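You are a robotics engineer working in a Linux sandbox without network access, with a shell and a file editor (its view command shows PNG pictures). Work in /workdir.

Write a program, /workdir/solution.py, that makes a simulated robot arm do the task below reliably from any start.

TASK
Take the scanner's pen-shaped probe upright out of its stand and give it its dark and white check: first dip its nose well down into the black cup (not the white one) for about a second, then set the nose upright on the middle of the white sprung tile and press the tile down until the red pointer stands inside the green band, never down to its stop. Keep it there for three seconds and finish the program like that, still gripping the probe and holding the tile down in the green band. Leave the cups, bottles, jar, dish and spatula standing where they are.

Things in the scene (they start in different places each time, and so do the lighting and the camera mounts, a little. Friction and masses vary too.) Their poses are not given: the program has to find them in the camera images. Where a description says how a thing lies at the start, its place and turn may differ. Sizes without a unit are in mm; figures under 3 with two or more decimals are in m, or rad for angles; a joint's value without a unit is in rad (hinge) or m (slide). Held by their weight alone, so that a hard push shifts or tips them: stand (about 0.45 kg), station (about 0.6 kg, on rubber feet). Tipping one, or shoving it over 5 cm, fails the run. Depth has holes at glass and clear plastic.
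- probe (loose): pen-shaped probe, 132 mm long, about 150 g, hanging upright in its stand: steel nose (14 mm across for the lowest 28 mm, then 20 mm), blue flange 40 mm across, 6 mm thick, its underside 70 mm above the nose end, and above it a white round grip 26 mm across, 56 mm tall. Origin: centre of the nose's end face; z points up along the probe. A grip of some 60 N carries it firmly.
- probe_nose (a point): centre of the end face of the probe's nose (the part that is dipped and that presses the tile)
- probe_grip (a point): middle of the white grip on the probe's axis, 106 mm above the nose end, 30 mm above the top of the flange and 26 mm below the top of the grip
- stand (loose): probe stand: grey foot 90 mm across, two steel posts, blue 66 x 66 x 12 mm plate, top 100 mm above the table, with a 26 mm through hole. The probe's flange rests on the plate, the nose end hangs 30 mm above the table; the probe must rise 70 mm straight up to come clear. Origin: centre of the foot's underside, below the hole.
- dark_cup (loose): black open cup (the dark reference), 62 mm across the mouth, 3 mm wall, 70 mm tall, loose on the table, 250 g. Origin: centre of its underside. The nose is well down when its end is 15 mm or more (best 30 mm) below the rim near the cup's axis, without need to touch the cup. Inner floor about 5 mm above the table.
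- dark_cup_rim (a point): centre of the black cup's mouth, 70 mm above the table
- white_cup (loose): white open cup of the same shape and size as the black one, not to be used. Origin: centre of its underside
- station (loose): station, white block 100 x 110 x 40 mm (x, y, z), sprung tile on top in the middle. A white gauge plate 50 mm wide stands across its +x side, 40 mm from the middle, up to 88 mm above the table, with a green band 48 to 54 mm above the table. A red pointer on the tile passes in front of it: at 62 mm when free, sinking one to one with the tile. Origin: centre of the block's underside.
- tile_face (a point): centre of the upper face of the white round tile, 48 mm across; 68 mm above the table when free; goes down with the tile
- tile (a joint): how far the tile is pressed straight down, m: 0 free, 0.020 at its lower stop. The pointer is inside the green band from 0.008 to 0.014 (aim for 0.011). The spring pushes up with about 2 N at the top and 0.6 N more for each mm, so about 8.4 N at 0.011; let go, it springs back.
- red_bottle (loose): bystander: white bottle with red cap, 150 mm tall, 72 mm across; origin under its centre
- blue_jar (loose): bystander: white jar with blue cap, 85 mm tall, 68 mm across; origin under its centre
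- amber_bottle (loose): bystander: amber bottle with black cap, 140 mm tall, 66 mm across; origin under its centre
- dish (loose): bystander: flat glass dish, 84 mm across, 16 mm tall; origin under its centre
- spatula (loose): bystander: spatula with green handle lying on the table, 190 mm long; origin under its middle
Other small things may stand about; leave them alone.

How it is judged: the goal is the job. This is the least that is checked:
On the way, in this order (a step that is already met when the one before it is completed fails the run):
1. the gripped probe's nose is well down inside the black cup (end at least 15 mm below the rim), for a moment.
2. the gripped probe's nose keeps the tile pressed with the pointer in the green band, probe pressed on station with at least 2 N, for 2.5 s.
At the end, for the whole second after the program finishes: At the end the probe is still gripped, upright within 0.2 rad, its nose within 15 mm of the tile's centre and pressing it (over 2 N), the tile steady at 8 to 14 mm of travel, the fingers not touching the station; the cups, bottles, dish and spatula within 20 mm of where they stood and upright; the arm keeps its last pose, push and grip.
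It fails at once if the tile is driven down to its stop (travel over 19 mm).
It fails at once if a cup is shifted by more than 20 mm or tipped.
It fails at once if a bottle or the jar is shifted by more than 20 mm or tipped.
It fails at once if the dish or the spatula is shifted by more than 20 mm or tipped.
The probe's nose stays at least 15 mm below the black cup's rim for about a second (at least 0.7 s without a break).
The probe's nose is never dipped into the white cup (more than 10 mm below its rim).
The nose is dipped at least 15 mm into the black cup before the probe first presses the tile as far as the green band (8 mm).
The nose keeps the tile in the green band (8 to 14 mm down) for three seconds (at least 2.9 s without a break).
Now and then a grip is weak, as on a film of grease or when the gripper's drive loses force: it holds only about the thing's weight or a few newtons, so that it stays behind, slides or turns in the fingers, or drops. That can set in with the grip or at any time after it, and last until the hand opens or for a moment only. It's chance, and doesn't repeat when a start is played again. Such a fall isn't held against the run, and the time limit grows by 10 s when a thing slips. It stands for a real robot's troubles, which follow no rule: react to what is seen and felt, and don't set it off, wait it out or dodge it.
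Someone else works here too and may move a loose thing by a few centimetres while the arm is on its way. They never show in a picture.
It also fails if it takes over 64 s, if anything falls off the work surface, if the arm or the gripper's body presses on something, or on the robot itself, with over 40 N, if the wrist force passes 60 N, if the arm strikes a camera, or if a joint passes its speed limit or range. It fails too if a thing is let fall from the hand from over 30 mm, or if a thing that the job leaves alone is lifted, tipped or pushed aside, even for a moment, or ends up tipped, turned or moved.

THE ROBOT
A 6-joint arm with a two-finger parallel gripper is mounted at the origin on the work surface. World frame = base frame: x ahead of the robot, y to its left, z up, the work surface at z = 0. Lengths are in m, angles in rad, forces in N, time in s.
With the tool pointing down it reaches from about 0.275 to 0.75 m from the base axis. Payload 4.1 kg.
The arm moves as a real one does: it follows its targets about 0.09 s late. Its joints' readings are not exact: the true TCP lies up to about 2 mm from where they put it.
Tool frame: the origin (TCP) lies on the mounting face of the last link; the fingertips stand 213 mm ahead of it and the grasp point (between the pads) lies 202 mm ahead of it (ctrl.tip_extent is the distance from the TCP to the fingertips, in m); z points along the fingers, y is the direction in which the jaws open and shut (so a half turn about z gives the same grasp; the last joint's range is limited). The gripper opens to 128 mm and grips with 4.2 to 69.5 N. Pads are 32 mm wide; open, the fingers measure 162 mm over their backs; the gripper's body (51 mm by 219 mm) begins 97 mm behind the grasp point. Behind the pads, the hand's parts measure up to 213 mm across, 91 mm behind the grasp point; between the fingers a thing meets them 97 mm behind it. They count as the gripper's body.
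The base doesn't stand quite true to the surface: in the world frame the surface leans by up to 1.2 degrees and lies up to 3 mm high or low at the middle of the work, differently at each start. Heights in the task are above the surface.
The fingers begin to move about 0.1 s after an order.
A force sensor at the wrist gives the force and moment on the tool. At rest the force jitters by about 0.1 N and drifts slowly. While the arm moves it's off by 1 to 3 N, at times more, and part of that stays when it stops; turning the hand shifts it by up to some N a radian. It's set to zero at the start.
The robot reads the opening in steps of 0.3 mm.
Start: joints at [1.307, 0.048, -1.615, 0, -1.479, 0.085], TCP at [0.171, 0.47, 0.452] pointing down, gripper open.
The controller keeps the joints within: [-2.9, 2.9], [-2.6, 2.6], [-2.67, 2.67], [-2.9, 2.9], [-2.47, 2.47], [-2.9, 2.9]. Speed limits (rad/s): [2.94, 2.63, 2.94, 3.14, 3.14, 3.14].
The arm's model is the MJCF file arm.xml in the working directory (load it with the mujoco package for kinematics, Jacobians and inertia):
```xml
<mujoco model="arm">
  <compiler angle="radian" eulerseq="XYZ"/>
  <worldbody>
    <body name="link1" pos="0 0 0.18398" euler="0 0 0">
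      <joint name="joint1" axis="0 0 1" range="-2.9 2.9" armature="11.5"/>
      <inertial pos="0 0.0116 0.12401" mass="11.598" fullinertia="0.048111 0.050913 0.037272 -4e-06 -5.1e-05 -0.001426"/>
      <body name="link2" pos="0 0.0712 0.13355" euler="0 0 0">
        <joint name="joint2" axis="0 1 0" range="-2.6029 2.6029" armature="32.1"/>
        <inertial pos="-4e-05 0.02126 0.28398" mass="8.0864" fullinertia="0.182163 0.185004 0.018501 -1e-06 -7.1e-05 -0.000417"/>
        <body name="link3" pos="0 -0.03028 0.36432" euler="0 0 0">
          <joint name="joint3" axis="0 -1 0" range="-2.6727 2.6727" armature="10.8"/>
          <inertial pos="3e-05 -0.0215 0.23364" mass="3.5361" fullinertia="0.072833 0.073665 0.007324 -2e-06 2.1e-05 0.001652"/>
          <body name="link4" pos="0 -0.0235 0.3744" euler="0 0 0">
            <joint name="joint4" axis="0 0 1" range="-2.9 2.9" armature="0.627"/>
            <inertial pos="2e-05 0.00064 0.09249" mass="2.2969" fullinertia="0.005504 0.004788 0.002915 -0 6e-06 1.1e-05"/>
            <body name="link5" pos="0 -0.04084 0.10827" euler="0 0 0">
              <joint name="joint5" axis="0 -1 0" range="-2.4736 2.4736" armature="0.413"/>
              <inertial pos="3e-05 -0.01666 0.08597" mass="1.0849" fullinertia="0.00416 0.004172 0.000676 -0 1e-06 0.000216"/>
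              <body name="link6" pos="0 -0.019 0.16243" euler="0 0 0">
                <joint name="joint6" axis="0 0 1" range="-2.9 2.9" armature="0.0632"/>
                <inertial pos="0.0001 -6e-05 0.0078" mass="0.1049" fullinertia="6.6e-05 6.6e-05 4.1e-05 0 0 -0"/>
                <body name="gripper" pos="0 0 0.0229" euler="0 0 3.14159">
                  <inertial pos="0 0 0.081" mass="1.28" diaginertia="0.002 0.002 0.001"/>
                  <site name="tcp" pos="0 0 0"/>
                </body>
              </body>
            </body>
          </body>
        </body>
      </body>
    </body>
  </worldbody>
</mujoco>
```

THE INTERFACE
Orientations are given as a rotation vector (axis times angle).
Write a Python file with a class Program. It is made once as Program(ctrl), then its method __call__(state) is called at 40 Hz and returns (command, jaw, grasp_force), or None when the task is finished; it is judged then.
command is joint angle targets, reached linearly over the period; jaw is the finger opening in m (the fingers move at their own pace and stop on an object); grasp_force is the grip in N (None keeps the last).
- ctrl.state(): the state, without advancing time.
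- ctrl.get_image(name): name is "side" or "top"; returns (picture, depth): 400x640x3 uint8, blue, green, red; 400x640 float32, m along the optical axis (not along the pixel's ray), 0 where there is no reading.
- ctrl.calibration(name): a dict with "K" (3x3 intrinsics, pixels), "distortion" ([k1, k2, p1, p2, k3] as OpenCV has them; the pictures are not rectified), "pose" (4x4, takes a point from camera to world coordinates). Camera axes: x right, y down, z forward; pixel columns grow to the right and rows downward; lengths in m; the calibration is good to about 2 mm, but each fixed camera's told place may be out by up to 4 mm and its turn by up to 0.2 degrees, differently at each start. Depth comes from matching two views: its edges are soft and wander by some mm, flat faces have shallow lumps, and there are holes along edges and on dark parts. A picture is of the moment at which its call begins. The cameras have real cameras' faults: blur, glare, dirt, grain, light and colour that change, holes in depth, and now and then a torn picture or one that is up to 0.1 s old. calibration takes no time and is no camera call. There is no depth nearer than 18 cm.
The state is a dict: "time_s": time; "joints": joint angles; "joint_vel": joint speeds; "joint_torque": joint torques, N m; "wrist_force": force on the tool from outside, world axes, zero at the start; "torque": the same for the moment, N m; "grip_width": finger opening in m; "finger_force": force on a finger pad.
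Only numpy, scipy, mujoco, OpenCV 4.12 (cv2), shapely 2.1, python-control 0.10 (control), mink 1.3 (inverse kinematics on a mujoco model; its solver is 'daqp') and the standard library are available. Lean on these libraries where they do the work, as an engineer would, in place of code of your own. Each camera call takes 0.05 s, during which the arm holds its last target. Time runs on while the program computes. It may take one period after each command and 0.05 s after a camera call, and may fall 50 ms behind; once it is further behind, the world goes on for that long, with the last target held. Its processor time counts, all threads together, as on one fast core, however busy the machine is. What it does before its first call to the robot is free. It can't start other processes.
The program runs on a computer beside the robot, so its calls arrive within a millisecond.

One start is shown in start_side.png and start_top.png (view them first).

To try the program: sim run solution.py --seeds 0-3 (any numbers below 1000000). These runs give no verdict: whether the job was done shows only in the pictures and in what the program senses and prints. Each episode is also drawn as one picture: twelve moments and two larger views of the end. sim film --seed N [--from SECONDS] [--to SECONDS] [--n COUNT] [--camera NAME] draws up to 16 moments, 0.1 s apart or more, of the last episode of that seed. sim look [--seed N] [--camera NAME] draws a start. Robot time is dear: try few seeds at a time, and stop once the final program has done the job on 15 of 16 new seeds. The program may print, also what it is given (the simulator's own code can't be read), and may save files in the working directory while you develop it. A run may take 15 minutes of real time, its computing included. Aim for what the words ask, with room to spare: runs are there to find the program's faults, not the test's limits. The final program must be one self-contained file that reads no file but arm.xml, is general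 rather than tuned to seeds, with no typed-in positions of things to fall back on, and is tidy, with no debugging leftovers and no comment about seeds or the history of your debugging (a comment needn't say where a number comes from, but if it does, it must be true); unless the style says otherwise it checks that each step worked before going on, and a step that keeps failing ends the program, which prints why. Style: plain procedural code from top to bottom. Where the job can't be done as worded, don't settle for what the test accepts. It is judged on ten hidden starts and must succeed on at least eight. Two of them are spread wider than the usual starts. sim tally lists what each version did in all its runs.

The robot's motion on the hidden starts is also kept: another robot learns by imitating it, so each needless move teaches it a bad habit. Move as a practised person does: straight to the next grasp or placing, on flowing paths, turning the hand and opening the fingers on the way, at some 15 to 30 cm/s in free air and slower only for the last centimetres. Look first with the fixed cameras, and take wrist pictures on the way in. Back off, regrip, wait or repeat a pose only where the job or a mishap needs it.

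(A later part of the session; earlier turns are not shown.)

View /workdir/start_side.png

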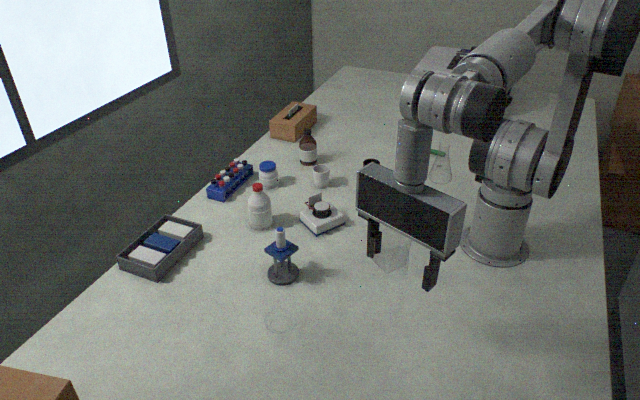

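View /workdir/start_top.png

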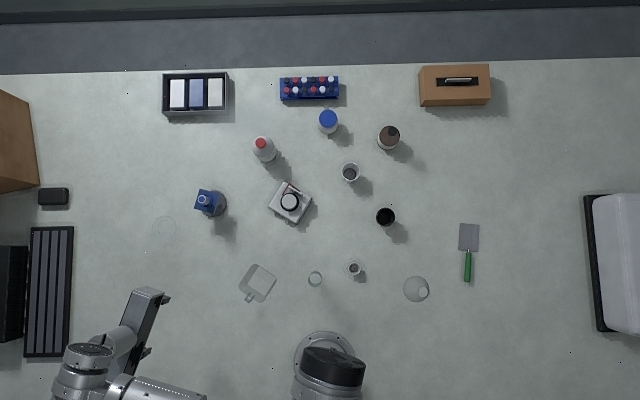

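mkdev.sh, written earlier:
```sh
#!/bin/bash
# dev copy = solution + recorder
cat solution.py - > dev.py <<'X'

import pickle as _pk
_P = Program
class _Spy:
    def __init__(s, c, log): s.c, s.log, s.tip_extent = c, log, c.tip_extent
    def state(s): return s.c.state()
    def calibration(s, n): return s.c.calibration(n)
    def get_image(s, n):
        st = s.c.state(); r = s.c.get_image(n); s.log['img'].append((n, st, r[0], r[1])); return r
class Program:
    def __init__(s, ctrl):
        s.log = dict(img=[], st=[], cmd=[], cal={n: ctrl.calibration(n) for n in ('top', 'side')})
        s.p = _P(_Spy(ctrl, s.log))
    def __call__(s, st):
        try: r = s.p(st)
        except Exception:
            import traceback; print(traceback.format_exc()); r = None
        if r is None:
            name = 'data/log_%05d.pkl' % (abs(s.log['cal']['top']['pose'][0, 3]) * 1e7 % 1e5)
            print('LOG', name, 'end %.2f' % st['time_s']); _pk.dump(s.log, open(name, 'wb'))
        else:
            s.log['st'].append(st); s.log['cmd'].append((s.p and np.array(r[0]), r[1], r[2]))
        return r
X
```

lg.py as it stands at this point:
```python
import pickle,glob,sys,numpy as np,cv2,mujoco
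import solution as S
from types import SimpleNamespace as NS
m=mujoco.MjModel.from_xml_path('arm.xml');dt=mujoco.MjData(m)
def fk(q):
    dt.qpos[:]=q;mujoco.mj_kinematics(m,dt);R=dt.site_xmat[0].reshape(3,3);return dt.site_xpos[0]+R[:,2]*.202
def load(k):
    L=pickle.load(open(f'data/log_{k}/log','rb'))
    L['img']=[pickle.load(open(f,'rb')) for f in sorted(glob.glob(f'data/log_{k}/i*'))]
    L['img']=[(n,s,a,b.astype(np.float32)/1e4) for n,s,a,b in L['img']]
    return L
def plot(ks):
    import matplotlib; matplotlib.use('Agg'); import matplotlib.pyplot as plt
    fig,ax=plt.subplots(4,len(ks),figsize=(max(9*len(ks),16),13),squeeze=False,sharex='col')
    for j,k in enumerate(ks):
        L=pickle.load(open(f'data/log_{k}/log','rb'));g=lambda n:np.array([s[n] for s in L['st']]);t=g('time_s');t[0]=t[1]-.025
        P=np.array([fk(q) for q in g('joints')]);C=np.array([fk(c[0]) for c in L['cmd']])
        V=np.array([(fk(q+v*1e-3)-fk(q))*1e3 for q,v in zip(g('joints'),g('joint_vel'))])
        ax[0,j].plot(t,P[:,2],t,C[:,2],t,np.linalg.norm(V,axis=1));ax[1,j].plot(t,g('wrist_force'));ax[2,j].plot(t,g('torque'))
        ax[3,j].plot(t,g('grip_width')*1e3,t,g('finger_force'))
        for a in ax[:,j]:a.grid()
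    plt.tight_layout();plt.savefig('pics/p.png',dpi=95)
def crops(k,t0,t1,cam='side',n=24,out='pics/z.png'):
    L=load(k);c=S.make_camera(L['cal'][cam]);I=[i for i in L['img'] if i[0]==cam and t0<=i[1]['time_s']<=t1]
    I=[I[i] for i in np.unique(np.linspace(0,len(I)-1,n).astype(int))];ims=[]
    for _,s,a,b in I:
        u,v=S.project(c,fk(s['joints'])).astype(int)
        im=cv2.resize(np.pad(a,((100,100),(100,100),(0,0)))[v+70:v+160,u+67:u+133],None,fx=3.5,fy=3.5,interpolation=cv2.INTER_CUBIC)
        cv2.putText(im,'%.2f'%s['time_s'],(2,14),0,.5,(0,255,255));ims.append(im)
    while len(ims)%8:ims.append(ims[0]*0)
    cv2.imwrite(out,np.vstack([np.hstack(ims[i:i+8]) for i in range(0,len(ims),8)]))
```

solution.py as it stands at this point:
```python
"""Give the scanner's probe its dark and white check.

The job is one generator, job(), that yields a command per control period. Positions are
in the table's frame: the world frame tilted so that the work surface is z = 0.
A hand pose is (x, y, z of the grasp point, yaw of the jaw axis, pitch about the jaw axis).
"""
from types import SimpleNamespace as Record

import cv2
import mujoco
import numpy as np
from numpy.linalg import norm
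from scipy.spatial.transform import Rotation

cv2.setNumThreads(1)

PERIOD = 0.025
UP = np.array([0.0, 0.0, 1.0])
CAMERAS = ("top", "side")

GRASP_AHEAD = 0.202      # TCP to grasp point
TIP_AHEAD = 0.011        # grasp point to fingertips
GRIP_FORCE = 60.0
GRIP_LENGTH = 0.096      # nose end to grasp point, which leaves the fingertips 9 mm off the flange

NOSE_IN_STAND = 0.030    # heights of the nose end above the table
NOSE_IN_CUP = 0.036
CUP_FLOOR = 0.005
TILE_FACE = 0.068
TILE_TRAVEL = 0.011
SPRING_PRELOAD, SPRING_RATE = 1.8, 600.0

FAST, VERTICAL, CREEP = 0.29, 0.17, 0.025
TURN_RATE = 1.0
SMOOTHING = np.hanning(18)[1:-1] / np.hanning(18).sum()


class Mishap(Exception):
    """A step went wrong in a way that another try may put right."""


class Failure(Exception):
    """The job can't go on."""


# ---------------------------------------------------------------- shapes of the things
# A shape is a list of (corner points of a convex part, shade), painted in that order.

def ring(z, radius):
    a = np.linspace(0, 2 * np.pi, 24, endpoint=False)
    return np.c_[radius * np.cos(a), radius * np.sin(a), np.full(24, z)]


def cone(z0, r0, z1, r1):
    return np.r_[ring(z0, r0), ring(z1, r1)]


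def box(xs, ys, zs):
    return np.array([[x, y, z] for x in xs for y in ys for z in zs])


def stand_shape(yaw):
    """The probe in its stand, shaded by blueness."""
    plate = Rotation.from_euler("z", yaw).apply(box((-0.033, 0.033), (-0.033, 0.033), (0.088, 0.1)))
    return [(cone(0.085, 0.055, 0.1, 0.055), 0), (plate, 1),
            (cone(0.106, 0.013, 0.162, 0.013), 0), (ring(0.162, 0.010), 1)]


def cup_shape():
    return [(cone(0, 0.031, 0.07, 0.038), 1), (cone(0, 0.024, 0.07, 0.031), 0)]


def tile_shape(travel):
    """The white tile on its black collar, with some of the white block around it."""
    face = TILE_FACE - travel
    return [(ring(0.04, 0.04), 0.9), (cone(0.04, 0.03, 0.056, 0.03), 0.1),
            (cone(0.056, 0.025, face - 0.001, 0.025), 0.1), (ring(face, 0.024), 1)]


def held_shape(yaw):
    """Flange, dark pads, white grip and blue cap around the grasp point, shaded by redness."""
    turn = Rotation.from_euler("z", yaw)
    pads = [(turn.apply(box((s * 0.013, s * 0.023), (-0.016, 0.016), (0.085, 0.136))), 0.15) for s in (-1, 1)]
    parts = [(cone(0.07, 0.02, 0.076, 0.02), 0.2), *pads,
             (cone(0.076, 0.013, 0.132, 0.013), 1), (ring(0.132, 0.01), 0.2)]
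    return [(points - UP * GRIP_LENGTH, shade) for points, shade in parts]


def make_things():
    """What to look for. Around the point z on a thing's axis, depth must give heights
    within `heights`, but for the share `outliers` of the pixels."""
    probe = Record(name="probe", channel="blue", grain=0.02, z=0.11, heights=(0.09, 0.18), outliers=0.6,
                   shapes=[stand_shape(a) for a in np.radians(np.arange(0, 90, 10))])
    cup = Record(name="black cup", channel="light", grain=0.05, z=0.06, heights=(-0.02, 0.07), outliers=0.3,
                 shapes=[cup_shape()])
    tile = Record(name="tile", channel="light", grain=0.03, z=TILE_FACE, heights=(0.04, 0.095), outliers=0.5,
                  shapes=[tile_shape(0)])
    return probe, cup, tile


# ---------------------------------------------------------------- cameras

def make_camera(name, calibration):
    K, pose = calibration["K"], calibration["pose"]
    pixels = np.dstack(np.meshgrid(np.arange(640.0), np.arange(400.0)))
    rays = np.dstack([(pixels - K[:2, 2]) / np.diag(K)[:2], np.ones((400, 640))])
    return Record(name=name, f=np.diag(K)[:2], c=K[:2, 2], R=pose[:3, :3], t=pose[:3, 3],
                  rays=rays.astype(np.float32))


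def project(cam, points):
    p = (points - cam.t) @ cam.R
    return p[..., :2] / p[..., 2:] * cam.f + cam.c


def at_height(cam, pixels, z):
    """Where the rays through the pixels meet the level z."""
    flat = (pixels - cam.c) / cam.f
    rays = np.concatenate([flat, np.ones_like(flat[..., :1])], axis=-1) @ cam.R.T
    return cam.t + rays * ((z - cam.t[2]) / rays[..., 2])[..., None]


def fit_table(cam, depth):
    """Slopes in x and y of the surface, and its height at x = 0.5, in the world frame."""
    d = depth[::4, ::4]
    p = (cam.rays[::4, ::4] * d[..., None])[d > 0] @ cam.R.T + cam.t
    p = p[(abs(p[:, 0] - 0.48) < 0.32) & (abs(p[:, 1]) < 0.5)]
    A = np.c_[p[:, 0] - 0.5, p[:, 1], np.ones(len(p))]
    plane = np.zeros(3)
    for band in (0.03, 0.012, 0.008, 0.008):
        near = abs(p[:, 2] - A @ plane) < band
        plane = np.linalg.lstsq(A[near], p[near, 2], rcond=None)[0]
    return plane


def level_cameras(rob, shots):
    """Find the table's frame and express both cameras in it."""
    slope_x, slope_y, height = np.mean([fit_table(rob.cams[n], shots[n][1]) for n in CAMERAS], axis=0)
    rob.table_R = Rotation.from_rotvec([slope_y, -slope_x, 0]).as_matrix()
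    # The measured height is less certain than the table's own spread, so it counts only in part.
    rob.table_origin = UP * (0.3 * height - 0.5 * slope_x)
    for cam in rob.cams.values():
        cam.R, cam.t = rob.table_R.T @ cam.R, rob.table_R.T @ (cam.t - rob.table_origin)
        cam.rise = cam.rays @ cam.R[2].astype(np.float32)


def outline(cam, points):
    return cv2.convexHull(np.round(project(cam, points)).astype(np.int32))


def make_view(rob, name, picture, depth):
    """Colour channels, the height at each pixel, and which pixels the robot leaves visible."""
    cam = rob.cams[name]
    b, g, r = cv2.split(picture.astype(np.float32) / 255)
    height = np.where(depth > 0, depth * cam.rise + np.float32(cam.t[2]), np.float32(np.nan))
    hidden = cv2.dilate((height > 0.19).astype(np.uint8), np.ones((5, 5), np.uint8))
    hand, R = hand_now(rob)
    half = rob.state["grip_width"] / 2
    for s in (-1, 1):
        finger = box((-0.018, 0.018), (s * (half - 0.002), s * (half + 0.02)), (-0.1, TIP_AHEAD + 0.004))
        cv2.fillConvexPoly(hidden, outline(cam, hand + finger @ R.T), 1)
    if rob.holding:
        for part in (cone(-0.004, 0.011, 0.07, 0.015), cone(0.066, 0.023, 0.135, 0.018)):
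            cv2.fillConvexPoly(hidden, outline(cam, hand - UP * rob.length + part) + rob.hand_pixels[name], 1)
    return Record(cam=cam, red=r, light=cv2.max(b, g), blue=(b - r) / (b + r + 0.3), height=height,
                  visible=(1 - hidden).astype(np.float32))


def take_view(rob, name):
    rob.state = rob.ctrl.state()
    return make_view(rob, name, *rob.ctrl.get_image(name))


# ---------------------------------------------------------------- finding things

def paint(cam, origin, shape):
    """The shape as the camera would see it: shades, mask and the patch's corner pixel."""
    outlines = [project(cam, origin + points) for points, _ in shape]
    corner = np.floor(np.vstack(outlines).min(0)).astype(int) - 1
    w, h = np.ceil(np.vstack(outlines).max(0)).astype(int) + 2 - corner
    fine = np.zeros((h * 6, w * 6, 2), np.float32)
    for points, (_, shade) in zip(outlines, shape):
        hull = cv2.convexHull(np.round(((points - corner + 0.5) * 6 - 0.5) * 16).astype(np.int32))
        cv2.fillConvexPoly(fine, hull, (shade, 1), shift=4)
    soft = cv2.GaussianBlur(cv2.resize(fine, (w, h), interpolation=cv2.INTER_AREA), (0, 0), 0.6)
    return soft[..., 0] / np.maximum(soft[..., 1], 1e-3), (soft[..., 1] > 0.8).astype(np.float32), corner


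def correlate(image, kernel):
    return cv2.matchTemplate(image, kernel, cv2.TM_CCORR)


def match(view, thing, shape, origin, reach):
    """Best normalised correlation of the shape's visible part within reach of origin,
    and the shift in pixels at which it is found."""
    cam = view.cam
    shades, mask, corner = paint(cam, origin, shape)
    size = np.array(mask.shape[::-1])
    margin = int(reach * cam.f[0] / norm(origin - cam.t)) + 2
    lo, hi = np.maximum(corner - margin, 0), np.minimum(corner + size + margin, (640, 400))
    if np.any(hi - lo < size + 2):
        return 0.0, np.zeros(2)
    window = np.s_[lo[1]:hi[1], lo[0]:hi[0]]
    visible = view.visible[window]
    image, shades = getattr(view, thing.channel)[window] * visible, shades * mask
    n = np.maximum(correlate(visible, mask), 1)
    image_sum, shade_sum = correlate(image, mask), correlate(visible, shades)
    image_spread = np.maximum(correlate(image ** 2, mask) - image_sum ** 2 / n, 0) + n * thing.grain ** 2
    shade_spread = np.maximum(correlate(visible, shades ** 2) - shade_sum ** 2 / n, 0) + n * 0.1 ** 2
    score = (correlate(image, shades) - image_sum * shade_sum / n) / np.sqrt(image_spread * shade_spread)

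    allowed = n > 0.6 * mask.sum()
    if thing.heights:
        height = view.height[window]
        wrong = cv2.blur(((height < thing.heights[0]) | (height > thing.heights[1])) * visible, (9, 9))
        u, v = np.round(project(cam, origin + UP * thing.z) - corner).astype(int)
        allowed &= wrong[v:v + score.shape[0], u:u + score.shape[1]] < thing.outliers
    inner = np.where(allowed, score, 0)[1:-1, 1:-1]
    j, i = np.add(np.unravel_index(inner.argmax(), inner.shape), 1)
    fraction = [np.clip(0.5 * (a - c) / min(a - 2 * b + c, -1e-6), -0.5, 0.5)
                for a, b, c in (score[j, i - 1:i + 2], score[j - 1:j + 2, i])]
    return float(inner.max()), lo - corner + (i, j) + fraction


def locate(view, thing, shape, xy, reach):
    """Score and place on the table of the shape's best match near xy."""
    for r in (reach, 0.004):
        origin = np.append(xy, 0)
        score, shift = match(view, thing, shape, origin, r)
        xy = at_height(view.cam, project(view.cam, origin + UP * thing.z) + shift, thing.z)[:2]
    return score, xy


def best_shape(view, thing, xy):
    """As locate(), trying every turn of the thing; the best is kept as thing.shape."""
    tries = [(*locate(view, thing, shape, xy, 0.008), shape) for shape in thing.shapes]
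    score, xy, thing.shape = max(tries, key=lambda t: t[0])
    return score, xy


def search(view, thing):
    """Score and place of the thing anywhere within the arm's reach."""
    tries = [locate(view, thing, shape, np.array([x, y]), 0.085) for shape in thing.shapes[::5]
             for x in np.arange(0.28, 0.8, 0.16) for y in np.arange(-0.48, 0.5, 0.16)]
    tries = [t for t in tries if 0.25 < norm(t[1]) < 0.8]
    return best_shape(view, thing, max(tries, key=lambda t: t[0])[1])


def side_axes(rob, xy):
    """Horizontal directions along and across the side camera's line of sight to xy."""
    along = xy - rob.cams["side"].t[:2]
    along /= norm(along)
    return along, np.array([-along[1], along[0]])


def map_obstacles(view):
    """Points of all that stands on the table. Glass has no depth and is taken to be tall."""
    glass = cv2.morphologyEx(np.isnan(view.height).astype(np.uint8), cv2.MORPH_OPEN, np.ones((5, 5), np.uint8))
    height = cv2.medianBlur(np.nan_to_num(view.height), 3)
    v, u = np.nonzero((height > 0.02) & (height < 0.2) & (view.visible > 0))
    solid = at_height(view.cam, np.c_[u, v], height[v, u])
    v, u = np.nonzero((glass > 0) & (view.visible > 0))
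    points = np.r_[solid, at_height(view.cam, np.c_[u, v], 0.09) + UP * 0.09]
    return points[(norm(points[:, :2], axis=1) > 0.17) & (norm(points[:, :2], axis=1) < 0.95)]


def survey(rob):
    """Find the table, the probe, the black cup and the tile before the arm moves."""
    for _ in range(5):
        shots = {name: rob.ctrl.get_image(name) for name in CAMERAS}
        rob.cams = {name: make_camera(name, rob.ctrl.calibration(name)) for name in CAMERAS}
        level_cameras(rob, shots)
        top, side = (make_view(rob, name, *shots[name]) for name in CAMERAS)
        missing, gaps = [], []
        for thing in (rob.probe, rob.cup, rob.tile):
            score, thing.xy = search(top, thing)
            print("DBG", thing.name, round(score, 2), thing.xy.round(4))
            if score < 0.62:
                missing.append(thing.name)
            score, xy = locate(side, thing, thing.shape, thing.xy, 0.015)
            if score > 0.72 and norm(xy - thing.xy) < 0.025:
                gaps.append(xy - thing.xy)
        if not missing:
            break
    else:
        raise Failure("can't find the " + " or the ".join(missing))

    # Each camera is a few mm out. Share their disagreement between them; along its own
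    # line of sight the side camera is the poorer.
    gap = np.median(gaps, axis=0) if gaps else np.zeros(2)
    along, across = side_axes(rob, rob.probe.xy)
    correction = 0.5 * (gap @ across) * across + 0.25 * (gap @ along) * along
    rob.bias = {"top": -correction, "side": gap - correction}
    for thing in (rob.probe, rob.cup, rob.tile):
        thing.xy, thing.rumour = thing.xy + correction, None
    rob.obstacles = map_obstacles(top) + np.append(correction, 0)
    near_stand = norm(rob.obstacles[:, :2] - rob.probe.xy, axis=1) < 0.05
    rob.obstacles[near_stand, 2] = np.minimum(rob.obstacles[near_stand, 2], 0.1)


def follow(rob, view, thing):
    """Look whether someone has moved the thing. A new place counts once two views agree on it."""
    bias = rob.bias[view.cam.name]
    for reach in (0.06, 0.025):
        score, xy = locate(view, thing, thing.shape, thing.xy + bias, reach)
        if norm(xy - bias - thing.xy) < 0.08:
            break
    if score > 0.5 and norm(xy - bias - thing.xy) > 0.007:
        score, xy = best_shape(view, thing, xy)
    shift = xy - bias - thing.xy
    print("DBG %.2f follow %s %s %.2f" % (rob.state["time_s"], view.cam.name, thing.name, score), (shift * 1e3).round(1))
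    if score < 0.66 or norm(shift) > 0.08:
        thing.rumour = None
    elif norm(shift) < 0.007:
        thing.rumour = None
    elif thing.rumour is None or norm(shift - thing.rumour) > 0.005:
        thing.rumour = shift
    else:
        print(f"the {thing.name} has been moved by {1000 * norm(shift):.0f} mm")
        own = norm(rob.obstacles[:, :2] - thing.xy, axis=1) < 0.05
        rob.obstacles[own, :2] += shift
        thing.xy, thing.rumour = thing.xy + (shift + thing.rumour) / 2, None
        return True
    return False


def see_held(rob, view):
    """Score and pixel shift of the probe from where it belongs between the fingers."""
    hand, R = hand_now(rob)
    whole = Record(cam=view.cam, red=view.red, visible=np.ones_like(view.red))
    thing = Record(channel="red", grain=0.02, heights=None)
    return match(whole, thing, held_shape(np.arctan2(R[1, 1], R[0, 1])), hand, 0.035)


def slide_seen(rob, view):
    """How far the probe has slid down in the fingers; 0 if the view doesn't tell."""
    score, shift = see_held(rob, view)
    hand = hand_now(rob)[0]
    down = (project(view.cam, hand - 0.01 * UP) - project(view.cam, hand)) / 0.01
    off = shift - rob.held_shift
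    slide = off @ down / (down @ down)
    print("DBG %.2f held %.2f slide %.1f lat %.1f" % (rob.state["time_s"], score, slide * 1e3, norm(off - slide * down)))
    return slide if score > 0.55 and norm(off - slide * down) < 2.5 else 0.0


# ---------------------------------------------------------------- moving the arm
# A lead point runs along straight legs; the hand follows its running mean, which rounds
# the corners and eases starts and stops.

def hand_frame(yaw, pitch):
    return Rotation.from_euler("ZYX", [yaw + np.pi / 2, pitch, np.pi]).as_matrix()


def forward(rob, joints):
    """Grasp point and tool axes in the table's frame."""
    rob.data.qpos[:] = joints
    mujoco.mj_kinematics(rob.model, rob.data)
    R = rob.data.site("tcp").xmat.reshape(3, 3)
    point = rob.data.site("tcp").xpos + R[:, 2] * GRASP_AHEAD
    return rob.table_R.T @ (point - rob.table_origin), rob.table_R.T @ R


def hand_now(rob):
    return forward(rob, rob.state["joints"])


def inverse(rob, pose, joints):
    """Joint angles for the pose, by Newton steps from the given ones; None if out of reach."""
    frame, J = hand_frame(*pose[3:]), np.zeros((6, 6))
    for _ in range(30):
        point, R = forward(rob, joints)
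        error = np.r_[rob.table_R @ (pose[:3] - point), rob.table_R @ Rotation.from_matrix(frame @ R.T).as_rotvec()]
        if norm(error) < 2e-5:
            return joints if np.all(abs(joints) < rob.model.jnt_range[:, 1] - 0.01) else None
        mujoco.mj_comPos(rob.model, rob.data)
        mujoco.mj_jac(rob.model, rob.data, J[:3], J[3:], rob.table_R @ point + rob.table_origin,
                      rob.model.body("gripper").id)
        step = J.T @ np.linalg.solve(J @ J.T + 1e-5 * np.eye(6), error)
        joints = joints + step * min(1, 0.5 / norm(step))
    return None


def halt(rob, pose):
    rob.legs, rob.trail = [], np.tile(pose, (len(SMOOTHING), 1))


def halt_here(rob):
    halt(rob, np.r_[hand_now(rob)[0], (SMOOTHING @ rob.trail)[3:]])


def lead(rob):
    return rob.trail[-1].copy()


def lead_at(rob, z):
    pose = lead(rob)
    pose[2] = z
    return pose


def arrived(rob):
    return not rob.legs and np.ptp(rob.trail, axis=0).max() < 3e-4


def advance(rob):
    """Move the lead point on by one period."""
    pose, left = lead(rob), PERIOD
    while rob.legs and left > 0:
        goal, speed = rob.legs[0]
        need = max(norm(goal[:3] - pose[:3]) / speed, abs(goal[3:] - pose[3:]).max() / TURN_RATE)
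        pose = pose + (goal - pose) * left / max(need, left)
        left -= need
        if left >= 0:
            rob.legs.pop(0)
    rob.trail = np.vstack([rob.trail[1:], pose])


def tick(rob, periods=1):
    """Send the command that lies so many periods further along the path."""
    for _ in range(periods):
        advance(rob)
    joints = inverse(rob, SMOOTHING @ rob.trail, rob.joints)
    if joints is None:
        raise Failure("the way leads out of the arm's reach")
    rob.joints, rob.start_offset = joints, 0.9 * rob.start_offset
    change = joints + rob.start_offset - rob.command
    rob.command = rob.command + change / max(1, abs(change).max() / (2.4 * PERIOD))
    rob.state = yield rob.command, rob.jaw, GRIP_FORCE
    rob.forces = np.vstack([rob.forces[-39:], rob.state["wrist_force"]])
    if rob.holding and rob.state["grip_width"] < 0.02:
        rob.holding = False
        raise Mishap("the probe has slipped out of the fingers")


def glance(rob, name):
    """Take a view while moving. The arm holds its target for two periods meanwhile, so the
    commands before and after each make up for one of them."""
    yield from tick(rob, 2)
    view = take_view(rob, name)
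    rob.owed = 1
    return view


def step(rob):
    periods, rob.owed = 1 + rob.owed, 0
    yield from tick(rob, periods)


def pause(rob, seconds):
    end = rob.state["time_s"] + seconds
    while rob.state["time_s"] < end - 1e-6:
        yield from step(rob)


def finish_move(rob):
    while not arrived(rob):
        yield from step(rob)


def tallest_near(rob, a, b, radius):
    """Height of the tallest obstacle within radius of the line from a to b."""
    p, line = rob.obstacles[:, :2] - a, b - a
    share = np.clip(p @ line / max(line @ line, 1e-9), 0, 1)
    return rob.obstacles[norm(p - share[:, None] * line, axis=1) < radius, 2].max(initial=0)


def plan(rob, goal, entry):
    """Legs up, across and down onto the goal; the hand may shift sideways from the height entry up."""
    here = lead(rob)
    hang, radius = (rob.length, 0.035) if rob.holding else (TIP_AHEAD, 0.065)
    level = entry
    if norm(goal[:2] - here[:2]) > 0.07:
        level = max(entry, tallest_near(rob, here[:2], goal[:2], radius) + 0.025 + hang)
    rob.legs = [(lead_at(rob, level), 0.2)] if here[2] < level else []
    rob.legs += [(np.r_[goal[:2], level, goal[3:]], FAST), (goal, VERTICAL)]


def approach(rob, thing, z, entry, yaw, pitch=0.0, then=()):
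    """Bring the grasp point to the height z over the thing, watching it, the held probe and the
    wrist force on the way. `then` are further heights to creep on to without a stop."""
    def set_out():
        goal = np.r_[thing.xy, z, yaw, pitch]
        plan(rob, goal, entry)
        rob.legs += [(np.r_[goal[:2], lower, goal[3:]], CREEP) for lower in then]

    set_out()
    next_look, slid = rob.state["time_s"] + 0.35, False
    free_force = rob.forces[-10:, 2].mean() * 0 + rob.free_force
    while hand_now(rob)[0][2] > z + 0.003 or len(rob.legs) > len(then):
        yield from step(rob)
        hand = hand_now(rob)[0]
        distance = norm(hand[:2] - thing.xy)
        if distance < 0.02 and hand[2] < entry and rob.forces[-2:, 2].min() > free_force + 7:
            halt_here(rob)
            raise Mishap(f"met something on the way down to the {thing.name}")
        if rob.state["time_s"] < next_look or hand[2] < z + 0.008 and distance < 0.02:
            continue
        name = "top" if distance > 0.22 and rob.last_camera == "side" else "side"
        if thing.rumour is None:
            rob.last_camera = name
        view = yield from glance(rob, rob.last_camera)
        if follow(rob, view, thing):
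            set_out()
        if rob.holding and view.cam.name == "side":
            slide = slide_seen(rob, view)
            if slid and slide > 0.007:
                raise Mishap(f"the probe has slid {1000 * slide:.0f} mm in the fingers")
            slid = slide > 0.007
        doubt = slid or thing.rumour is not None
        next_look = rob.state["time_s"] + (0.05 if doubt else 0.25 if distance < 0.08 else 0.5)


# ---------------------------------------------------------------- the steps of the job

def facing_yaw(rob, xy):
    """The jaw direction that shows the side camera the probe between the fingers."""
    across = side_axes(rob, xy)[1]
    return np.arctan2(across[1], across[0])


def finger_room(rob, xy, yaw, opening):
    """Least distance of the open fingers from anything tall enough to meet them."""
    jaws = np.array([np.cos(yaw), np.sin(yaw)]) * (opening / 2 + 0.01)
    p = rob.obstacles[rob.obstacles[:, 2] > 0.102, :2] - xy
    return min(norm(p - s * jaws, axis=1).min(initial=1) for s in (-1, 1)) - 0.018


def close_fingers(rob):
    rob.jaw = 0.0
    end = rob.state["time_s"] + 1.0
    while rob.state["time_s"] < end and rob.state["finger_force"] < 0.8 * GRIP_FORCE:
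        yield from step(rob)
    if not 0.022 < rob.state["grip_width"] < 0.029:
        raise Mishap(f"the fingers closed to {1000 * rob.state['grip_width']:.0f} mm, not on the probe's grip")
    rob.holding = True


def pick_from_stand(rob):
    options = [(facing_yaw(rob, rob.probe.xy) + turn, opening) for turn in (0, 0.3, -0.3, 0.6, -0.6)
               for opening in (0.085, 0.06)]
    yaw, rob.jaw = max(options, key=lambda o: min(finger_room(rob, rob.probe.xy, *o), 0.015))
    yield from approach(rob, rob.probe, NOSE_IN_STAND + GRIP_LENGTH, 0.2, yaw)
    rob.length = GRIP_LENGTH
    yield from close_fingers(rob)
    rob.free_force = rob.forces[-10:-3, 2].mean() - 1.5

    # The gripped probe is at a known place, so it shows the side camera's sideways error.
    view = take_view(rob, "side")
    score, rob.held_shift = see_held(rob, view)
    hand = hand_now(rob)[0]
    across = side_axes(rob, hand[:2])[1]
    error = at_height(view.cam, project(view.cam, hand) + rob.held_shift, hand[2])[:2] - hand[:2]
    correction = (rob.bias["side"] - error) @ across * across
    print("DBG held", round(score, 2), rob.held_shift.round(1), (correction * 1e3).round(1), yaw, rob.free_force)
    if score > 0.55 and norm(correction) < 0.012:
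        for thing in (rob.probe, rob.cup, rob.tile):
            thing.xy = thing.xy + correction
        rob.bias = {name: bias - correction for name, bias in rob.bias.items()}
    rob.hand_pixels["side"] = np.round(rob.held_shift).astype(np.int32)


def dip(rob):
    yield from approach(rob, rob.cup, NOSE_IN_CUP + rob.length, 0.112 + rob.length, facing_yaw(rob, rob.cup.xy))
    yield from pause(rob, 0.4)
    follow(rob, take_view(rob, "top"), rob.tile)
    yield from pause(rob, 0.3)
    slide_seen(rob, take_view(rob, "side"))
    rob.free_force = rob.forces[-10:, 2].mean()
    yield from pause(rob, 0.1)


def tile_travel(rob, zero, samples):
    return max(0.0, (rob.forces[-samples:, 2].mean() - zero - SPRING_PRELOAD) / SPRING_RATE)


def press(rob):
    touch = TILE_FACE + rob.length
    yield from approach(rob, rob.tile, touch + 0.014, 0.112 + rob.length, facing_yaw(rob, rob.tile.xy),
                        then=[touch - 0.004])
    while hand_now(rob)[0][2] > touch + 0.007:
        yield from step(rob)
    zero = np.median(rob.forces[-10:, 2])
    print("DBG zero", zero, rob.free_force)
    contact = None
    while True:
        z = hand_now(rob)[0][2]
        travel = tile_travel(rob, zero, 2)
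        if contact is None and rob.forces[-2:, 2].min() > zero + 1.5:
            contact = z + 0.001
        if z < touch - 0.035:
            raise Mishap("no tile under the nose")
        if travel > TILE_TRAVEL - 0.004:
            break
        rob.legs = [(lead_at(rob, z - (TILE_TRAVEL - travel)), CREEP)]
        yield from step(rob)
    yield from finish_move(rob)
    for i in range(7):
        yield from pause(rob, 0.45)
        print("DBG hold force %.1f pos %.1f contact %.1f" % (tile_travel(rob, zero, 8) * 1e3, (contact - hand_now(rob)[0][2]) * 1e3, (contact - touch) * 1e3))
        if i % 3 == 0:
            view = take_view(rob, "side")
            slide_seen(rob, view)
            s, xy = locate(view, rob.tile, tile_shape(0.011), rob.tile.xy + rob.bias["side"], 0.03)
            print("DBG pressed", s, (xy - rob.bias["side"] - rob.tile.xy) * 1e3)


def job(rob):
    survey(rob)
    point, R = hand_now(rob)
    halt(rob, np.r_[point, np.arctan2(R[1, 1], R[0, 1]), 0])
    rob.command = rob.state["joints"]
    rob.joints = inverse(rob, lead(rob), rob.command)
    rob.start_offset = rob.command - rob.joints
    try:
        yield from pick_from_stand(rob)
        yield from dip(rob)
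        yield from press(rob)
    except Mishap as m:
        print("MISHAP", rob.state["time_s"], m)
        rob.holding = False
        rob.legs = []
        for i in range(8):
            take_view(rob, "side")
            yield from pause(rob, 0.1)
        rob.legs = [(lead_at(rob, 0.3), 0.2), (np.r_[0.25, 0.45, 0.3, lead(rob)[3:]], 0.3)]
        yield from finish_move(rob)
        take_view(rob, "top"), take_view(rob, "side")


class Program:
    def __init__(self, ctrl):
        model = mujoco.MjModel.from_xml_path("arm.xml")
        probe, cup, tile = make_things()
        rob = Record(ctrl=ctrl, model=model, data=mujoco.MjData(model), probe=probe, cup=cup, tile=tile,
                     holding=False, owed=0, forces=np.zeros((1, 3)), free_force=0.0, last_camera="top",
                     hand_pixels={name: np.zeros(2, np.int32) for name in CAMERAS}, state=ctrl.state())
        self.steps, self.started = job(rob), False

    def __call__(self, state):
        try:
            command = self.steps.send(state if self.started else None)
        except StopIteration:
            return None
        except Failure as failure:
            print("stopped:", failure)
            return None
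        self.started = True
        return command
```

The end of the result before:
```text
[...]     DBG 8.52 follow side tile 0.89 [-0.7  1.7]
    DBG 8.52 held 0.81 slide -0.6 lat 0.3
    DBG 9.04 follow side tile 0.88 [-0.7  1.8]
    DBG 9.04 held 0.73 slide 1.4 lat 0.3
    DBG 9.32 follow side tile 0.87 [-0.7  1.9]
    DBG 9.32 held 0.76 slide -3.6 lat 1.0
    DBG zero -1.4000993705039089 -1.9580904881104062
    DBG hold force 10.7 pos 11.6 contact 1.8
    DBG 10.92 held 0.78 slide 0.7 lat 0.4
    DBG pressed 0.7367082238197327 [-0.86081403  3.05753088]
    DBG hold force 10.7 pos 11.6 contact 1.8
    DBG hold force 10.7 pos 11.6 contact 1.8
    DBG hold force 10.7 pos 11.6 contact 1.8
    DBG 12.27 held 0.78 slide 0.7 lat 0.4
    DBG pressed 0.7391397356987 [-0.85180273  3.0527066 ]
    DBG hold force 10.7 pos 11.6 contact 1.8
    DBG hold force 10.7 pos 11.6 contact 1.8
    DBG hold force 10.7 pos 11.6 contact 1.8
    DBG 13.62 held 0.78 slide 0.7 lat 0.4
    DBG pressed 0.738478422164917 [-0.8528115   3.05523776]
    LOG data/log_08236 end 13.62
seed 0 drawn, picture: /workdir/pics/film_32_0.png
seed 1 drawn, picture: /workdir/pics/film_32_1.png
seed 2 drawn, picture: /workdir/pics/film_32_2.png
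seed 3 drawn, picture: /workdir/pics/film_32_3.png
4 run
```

```bash
cd /workdir; cat > t5.py <<'E'
from lg import *
import matplotlib; matplotlib.use('Agg'); import matplotlib.pyplot as plt
ks=('61778','78805','44571','08236')
fig,ax=plt.subplots(3,4,figsize=(20,12))
for j,k in enumerate(ks):
    L=load(k);g=lambda n:np.array([s[n] for s in L['st']]);t=g('time_s');P=np.array([fk(q) for q in g('joints')]);F=g('wrist_force')
    V=np.array([(fk(q+v*1e-3)-fk(q))*1e3 for q,v in zip(g('joints'),g('joint_vel'))])
    m=t>t[-1]-5.0;ax[0,j].plot((P[m,2]-P[-1,2])*1e3,F[m,2],'.-');ax[0,j].set_xlim(-2,30);ax[0,j].grid()
    ax[1,j].plot(t,np.linalg.norm(V,axis=1),t,P[:,2]);ax[1,j].grid()
    c=S.make_camera('side',L['cal']['side']);u,v=S.project(c,P[0]).astype(int)
    ax[2,j].imshow([i for i in L['img'] if i[0]=='side'][0][2][v-100:v+30,u-70:u+70,::-1])
    fk(L['st'][0]['joints']);R=dt.site_xmat[0].reshape(3,3)
    for s in(-1,1):
        q=S.project(c,P[0]+S.box((-.016,.016),(s*.064,s*.081),(-.09,.011))@R.T)-[u-70,v-100];ax[2,j].plot(*q.T,'r.')
plt.tight_layout();plt.savefig('pics/p.png',dpi=90)
E
python t5.py
```

View /workdir/pics/p.png

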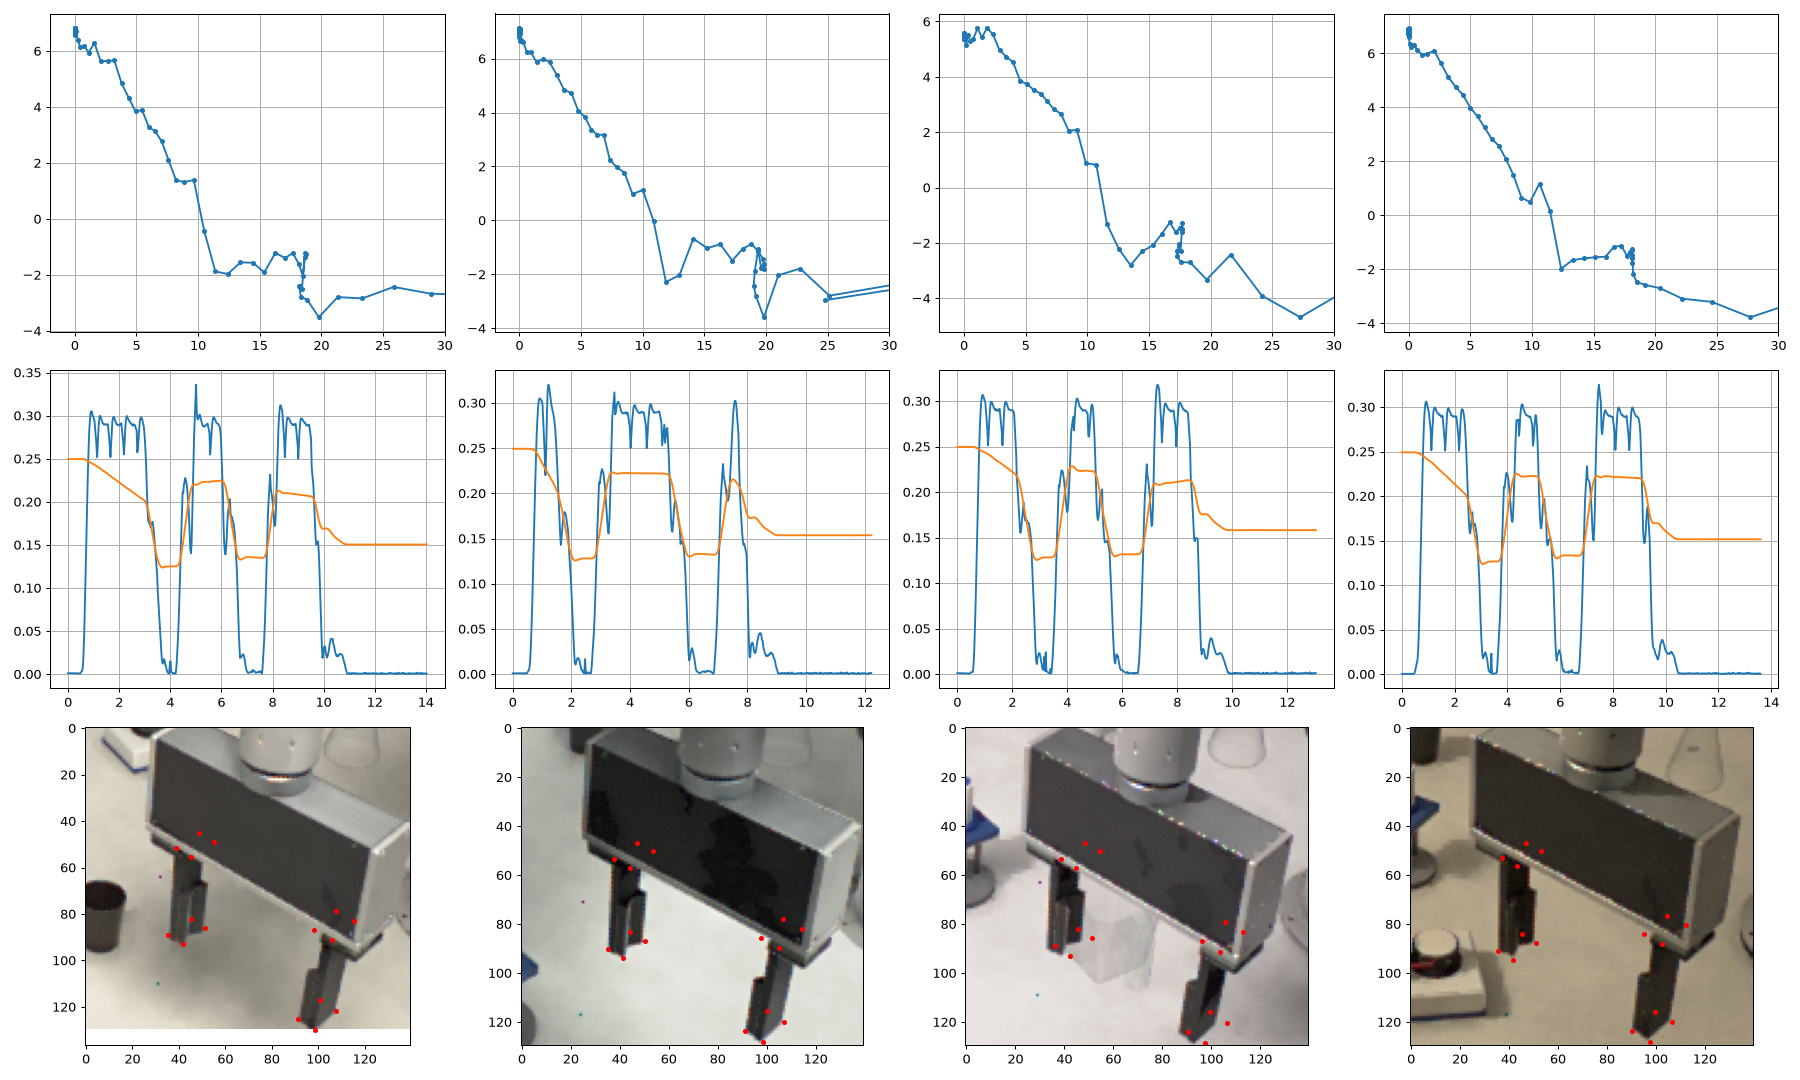

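```bash
cd /workdir; python - <<'E'
s=open('solution.py').read()
a=s.index("def see_held"); b=s.index("# ---------------------------------------------------------------- moving")
s=s[:a]+'''def see_hand(rob, view):
    """Score and pixel shift, from where the joints put them, of the held probe or the open fingers."""
    hand, R = hand_now(rob)
    whole = Record(cam=view.cam, red=view.red, visible=np.ones_like(view.red))
    thing = Record(channel="red", grain=0.02, heights=None)
    if rob.holding:
        return match(whole, thing, held_shape(np.arctan2(R[1, 1], R[0, 1])), hand, 0.04)
    return match(whole, thing, fingers_shape(R, rob.state["grip_width"]), hand, 0.014)


def trim_side_camera(rob, view):
    """The hand is at a known place, so a view of it gives the side camera's sideways error.
    Correct the places of all things by it."""
    score, shift = see_hand(rob, view)
    hand = hand_now(rob)[0]
    across = side_axes(rob, hand[:2])[1]
    error = (at_height(view.cam, project(view.cam, hand) + shift, hand[2]) - hand)[:2] @ across
    print("DBG %.2f trim %.2f err %.1f bias %.1f" % (rob.state["time_s"], score, error * 1e3, rob.bias["side"] @ across * 1e3))
    if score > 0.65 and abs(error) < 0.014:
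        rob.side_errors.append(error)
        error = error if rob.holding else np.median(rob.side_errors[-3:])
        correction = (rob.bias["side"] @ across - error) * across
        for thing in (rob.probe, rob.cup, rob.tile):
            thing.xy = thing.xy + correction
        rob.bias = {name: bias - correction for name, bias in rob.bias.items()}
    return shift


def slide_seen(rob, view):
    """How far the probe has slid down in the fingers; None if the view doesn't tell."""
    score, shift = see_hand(rob, view)
    hand = hand_now(rob)[0]
    down = (project(view.cam, hand - 0.01 * UP) - project(view.cam, hand)) / 0.01
    off = shift - rob.held_shift
    slide = off @ down / (down @ down)
    print("DBG %.2f held %.2f slide %.1f lat %.1f" % (rob.state["time_s"], score, slide * 1e3, norm(off - slide * down)))
    return slide if score > 0.55 and norm(off - slide * down) < 2.5 else 0.0


'''+s[b:]
s=s.replace('''def make_things():''','''def fingers_shape(R, opening):
    """The dark fingertips on a light ground, around the grasp point of a hand with the axes R."""
    def tip(side, margin):
        return box((-0.016 - margin, 0.016 + margin),
                   (side * (opening / 2 - margin), side * (opening / 2 + 0.015 + margin)),
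                   (-0.025, TIP_AHEAD + margin)) @ R.T
    return [(tip(side, 0.008), 1) for side in (-1, 1)] + [(tip(side, 0), 0) for side in (-1, 1)]


def make_things():''')
s=s.replace('''    while hand_now(rob)[0][2] > z + 0.003 or len(rob.legs) > len(then):''','''    while hand_now(rob)[0][2] > z + 0.003 or len(rob.legs) > len(then) or thing.rumour is not None:''')
s=s.replace('''next_look or hand[2] < z + 0.008 and distance < 0.02:''','''next_look:''')
s=s.replace('''        if follow(rob, view, thing):
            set_out()
''','''        if follow(rob, view, thing):
            set_out()
        if not rob.holding and view.cam.name == "side" and distance < 0.3:
            before = thing.xy
            trim_side_camera(rob, view)
            rob.legs = [(pose + np.r_[thing.xy - before, 0, 0, 0], speed) for pose, speed in rob.legs]
''')
a=s.index("    # The gripped probe is at a known"); b=s.index('    rob.hand_pixels["side"] = np')
s=s[:a]+'    rob.held_shift = trim_side_camera(rob, take_view(rob, "side"))\n'+s[b:]
s=s.replace("slide > 0.007","slide > 0.01").replace("holding=False, owed=0,","holding=False, owed=0, side_errors=[],")
open('solution.py','w').write(s)
E
./mkdev.sh; sim run dev.py --seeds 4-15 > out.txt; grep -vE "DBG.*(follow|held|pressed)|drawn" out.txt | uniq | cut -c1-250
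```

```text
seed 4: ran (14.72 s, 0.33 s of it while the program computed)
  peaks (forces smoothed over 0.04 s; joint_speed as a share of its limit): {'wrist_N': 7.3, 'joint_speed': 0.44}
  printed:
    DBG probe 0.89 [0.6052 0.2465]
    DBG black cup 0.85 [ 0.6755 -0.1482]
    DBG tile 0.82 [0.4698 0.1875]
    DBG 1.52 trim 0.74 err 3.6 bias 2.3
    DBG 2.05 trim 0.76 err 3.2 bias 3.8
    DBG 2.58 trim 0.76 err 2.2 bias 3.5
    DBG 2.85 trim 0.69 err 2.5 bias 3.1
    DBG 3.38 trim 0.69 err 1.4 bias 2.5
    DBG zero -0.6737691208457426 -1.1003555821506317
    DBG hold force 10.3 pos 11.4 contact 2.9
    DBG hold force 10.4 pos 11.4 contact 2.9
    LOG data/log_06546 end 13.38
seed 5: ran (15.29 s, 0.34 s of it while the program computed)
  peaks (forces smoothed over 0.04 s; joint_speed as a share of its limit): {'wrist_N': 7.34, 'joint_speed': 0.41}
  printed:
    DBG probe 0.91 [ 0.5556 -0.2822]
    DBG black cup 0.88 [0.4807 0.1469]
    DBG tile 0.82 [0.5182 0.0354]
    DBG 3.12 trim 0.86 err 1.7 bias 0.9
    DBG 3.64 trim 0.89 err 1.0 bias 1.7
    DBG 3.92 trim 0.91 err 0.6 bias 1.3
    DBG 4.22 trim 0.88 err 1.1 bias 1.0
    DBG 4.72 trim 0.90 err 0.7 bias 1.0
    DBG zero -0.8952654811129521 -1.391335509270416
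    DBG hold force 10.7 pos 11.1 contact 1.0
    DBG hold force 10.8 pos 11.1 contact 1.0
    DBG hold force 10.7 pos 11.1 contact 1.0
    LOG data/log_01036 end 13.94
seed 6: ran (14.77 s, 0.33 s of it while the program computed)
  peaks (forces smoothed over 0.04 s; joint_speed as a share of its limit): {'wrist_N': 7.07, 'joint_speed': 0.39}
  printed:
    DBG probe 0.88 [ 0.6526 -0.1314]
    DBG black cup 0.88 [0.5235 0.0392]
    DBG tile 0.84 [0.5268 0.336 ]
    DBG 2.58 trim 0.63 err -5.9 bias 2.1
    DBG 3.10 trim 0.70 err 0.7 bias 2.1
    DBG 3.62 trim 0.67 err -0.3 bias 0.7
    DBG 3.90 trim 0.65 err -0.0 bias 0.2
    DBG 4.42 trim 0.77 err -1.7 bias 0.2
    DBG zero -0.9730373634065587 -0.9820074779283763
    DBG hold force 10.8 pos 10.2 contact 1.9
    DBG hold force 10.7 pos 10.2 contact 1.9
    DBG hold force 10.8 pos 10.2 contact 1.9
    DBG hold force 10.7 pos 10.2 contact 1.9
    LOG data/log_09326 end 13.43
seed 7: ran (17.42 s, 0.33 s of it while the program computed)
  peaks (forces smoothed over 0.04 s; joint_speed as a share of its limit): {'wrist_N': 6.73, 'joint_speed': 0.41}
  printed:
    DBG probe 0.89 [ 0.5976 -0.0093]
    DBG black cup 0.85 [0.531  0.2266]
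    DBG tile 0.82 [ 0.4842 -0.385 ]
    DBG 2.58 trim 0.88 err 3.8 bias 2.9
    DBG 3.10 trim 0.87 err 3.8 bias 3.8
    DBG 3.38 trim 0.85 err 3.9 bias 3.8
    DBG 3.92 trim 0.84 err 3.5 bias 3.8
    DBG zero -1.5243346164599942 -1.4683652593545302
    DBG hold force 10.9 pos 10.7 contact 0.9
    DBG hold force 10.8 pos 10.7 contact 0.9
    DBG hold force 10.9 pos 10.7 contact 0.9
    LOG data/log_26239 end 16.07
seed 8: ran (14.72 s, 0.34 s of it while the program computed)
  peaks (forces smoothed over 0.04 s; joint_speed as a share of its limit): {'wrist_N': 5.25, 'joint_speed': 0.4}; upsets: ['station was moved 16 mm at 9.0 s']
  printed:
    DBG probe 0.85 [ 0.5349 -0.1516]
    DBG black cup 0.87 [0.6044 0.104 ]
    DBG tile 0.82 [0.4054 0.3292]
    DBG 2.59 trim 0.65 err -3.8 bias -1.8
    the probe has been moved by 7 mm
    DBG 2.69 trim 0.76 err -2.1 bias -3.8
    DBG 3.22 trim 0.88 err -3.2 bias -3.0
    DBG 3.49 trim 0.89 err -3.5 bias -3.2
    DBG 4.17 trim 0.87 err -3.3 bias -3.2
    DBG zero -2.800278786395543 -2.1197749880515047
    DBG hold force 10.4 pos 8.7 contact 1.6
    DBG hold force 10.3 pos 8.7 contact 1.6
    DBG hold force 10.4 pos 8.7 contact 1.6
    LOG data/log_29607 end 13.37
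seed 9: ran (13.77 s, 0.32 s of it while the program computed)
  peaks (forces smoothed over 0.04 s; joint_speed as a share of its limit): {'wrist_N': 5.83, 'joint_speed': 0.45}; upsets: ['station was moved 22 mm at 7.4 s']
  printed:
    DBG probe 0.88 [0.5381 0.2104]
    DBG black cup 0.83 [0.6601 0.1584]
    DBG tile 0.84 [ 0.4798 -0.043 ]
    DBG 1.52 trim 0.73 err 5.4 bias -0.8
    DBG 2.04 trim 0.84 err 5.8 bias 6.3
    DBG 2.32 trim 0.80 err 4.9 bias 5.8
    DBG 2.59 trim 0.65 err 4.6 bias 5.4
    DBG 3.24 trim 0.90 err 5.4 bias 5.0
    the tile has been moved by 20 mm
    DBG zero -2.62184918867474 -2.0324220961226866
    DBG hold force 10.9 pos 9.5 contact 8.0
    DBG hold force 10.9 pos 9.4 contact 8.0
    DBG hold force 10.8 pos 9.5 contact 8.0
    LOG data/log_08415 end 12.42
seed 10: ran (13.29 s, 0.32 s of it while the program computed)
  peaks (forces smoothed over 0.04 s; joint_speed as a share of its limit): {'wrist_N': 6.8, 'joint_speed': 0.47}
  printed:
    DBG probe 0.91 [0.4833 0.013 ]
    DBG black cup 0.88 [ 0.641  -0.0832]
    DBG tile 0.84 [ 0.6022 -0.1881]
    DBG 1.62 trim 0.66 err 2.0 bias 0.8
    DBG 2.14 trim 0.67 err 2.1 bias 2.2
    DBG 2.67 trim 0.71 err 1.1 bias 2.2
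    DBG 2.94 trim 0.65 err 0.8 bias 2.0
    DBG 3.62 trim 0.84 err 0.8 bias 2.0
    DBG zero -1.1363095157465715 -1.59335131322056
    DBG hold force 10.5 pos 10.4 contact 2.4
    DBG hold force 10.4 pos 10.4 contact 2.4
    DBG hold force 10.5 pos 10.4 contact 2.4
    DBG hold force 10.4 pos 10.4 contact 2.4
    LOG data/log_87395 end 11.94
seed 11: ran (16.44 s, 0.34 s of it while the program computed)
  peaks (forces smoothed over 0.04 s; joint_speed as a share of its limit): {'wrist_N': 7.34, 'joint_speed': 0.43}
  printed:
    DBG probe 0.87 [ 0.4937 -0.2013]
    DBG black cup 0.88 [0.4662 0.2284]
    DBG tile 0.68 [ 0.3904 -0.3648]
    DBG 2.59 trim 0.66 err 5.5 bias 4.6
    DBG 3.12 trim 0.73 err 4.7 bias 5.5
    DBG 3.39 trim 0.77 err 4.5 bias 5.1
    DBG 3.67 trim 0.82 err 4.2 bias 4.7
    DBG 4.29 trim 0.63 err 3.1 bias 4.5
    DBG zero -1.0874493018534275 -1.1591932968299952
    DBG hold force 11.3 pos 10.8 contact 0.4
    LOG data/log_47459 end 15.09
seed 12: ran (15.56 s, 0.31 s of it while the program computed)
  peaks (forces smoothed over 0.04 s; joint_speed as a share of its limit): {'wrist_N': 6.83, 'joint_speed': 0.4}
  printed:
    DBG probe 0.89 [ 0.6125 -0.0607]
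    DBG black cup 0.82 [0.52   0.4083]
    DBG tile 0.84 [0.6714 0.0784]
    DBG 2.56 trim 0.84 err 6.3 bias 2.2
    DBG 3.08 trim 0.75 err 6.4 bias 6.4
    DBG 3.36 trim 0.84 err 6.5 bias 6.4
    DBG 3.63 trim 0.77 err 6.3 bias 6.4
    DBG 4.13 trim 0.56 err 6.3 bias 6.4
    DBG zero -1.1528767794913124 -1.0247360520058768
    DBG hold force 10.3 pos 10.4 contact 1.7
    DBG hold force 10.4 pos 10.3 contact 1.7
    DBG hold force 10.3 pos 10.3 contact 1.7
    DBG hold force 10.4 pos 10.3 contact 1.7
    DBG hold force 10.3 pos 10.3 contact 1.7
    LOG data/log_86621 end 14.21
seed 13: ran (13.91 s, 0.33 s of it while the program computed)
  peaks (forces smoothed over 0.04 s; joint_speed as a share of its limit): {'wrist_N': 5.59, 'joint_speed': 0.5}; upsets: ['station was moved 32 mm at 7.1 s']
  printed:
    DBG probe 0.78 [0.4562 0.3012]
    DBG black cup 0.86 [0.4669 0.1324]
    DBG tile 0.84 [ 0.3301 -0.2964]
    DBG 1.56 trim 0.77 err 0.3 bias -2.3
    DBG 2.08 trim 0.41 err 1.2 bias 0.4
    DBG 2.36 trim 0.46 err 0.5 bias 0.4
    DBG 2.86 trim 0.82 err 0.0 bias 0.4
    the tile has been moved by 32 mm
    DBG zero -3.0329023457503403 -1.6625389403726873
    DBG hold force 11.1 pos 14.7 contact 7.3
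    DBG hold force 11.0 pos 14.7 contact 7.3
    LOG data/log_30650 end 12.56
seed 14: ran (13.6 s, 0.35 s of it while the program computed)
  peaks (forces smoothed over 0.04 s; joint_speed as a share of its limit): {'wrist_N': 6.71, 'joint_speed': 0.44}
  printed:
    DBG probe 0.9 [0.4738 0.0349]
    DBG black cup 0.76 [ 0.6776 -0.1314]
    DBG tile 0.75 [ 0.5576 -0.189 ]
    DBG 1.55 trim 0.70 err 3.1 bias 2.3
    DBG 2.08 trim 0.74 err 3.2 bias 3.0
    DBG 2.60 trim 0.86 err 2.5 bias 3.1
    DBG 2.88 trim 0.80 err 2.7 bias 3.1
    DBG 3.55 trim 0.64 err 2.2 bias 2.7
    DBG zero -1.5478120094538923 -1.2092616357616721
    DBG hold force 10.6 pos 10.7 contact 1.9
    DBG hold force 10.7 pos 10.7 contact 1.9
    DBG hold force 10.6 pos 10.7 contact 1.9
    LOG data/log_58430 end 12.25
seed 15: ran (15.02 s, 0.33 s of it while the program computed)
  peaks (forces smoothed over 0.04 s; joint_speed as a share of its limit): {'wrist_N': 5.96, 'joint_speed': 0.4}
  printed:
    DBG probe 0.86 [0.6667 0.0961]
    DBG black cup 0.84 [0.5777 0.2731]
    DBG tile 0.84 [ 0.5811 -0.2836]
    DBG 2.58 trim 0.67 err -5.7 bias -0.8
    DBG 3.10 trim 0.69 err -0.6 bias -5.6
    DBG 3.77 trim 0.46 err 4.2 bias -3.2
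    DBG zero -1.7711577058139316 -1.7414777140130344
    DBG hold force 10.1 pos 9.6 contact 0.7
    DBG hold force 10.2 pos 9.6 contact 0.7
    DBG hold force 10.1 pos 9.6 contact 0.7
    LOG data/log_99667 end 13.68
12 run
```

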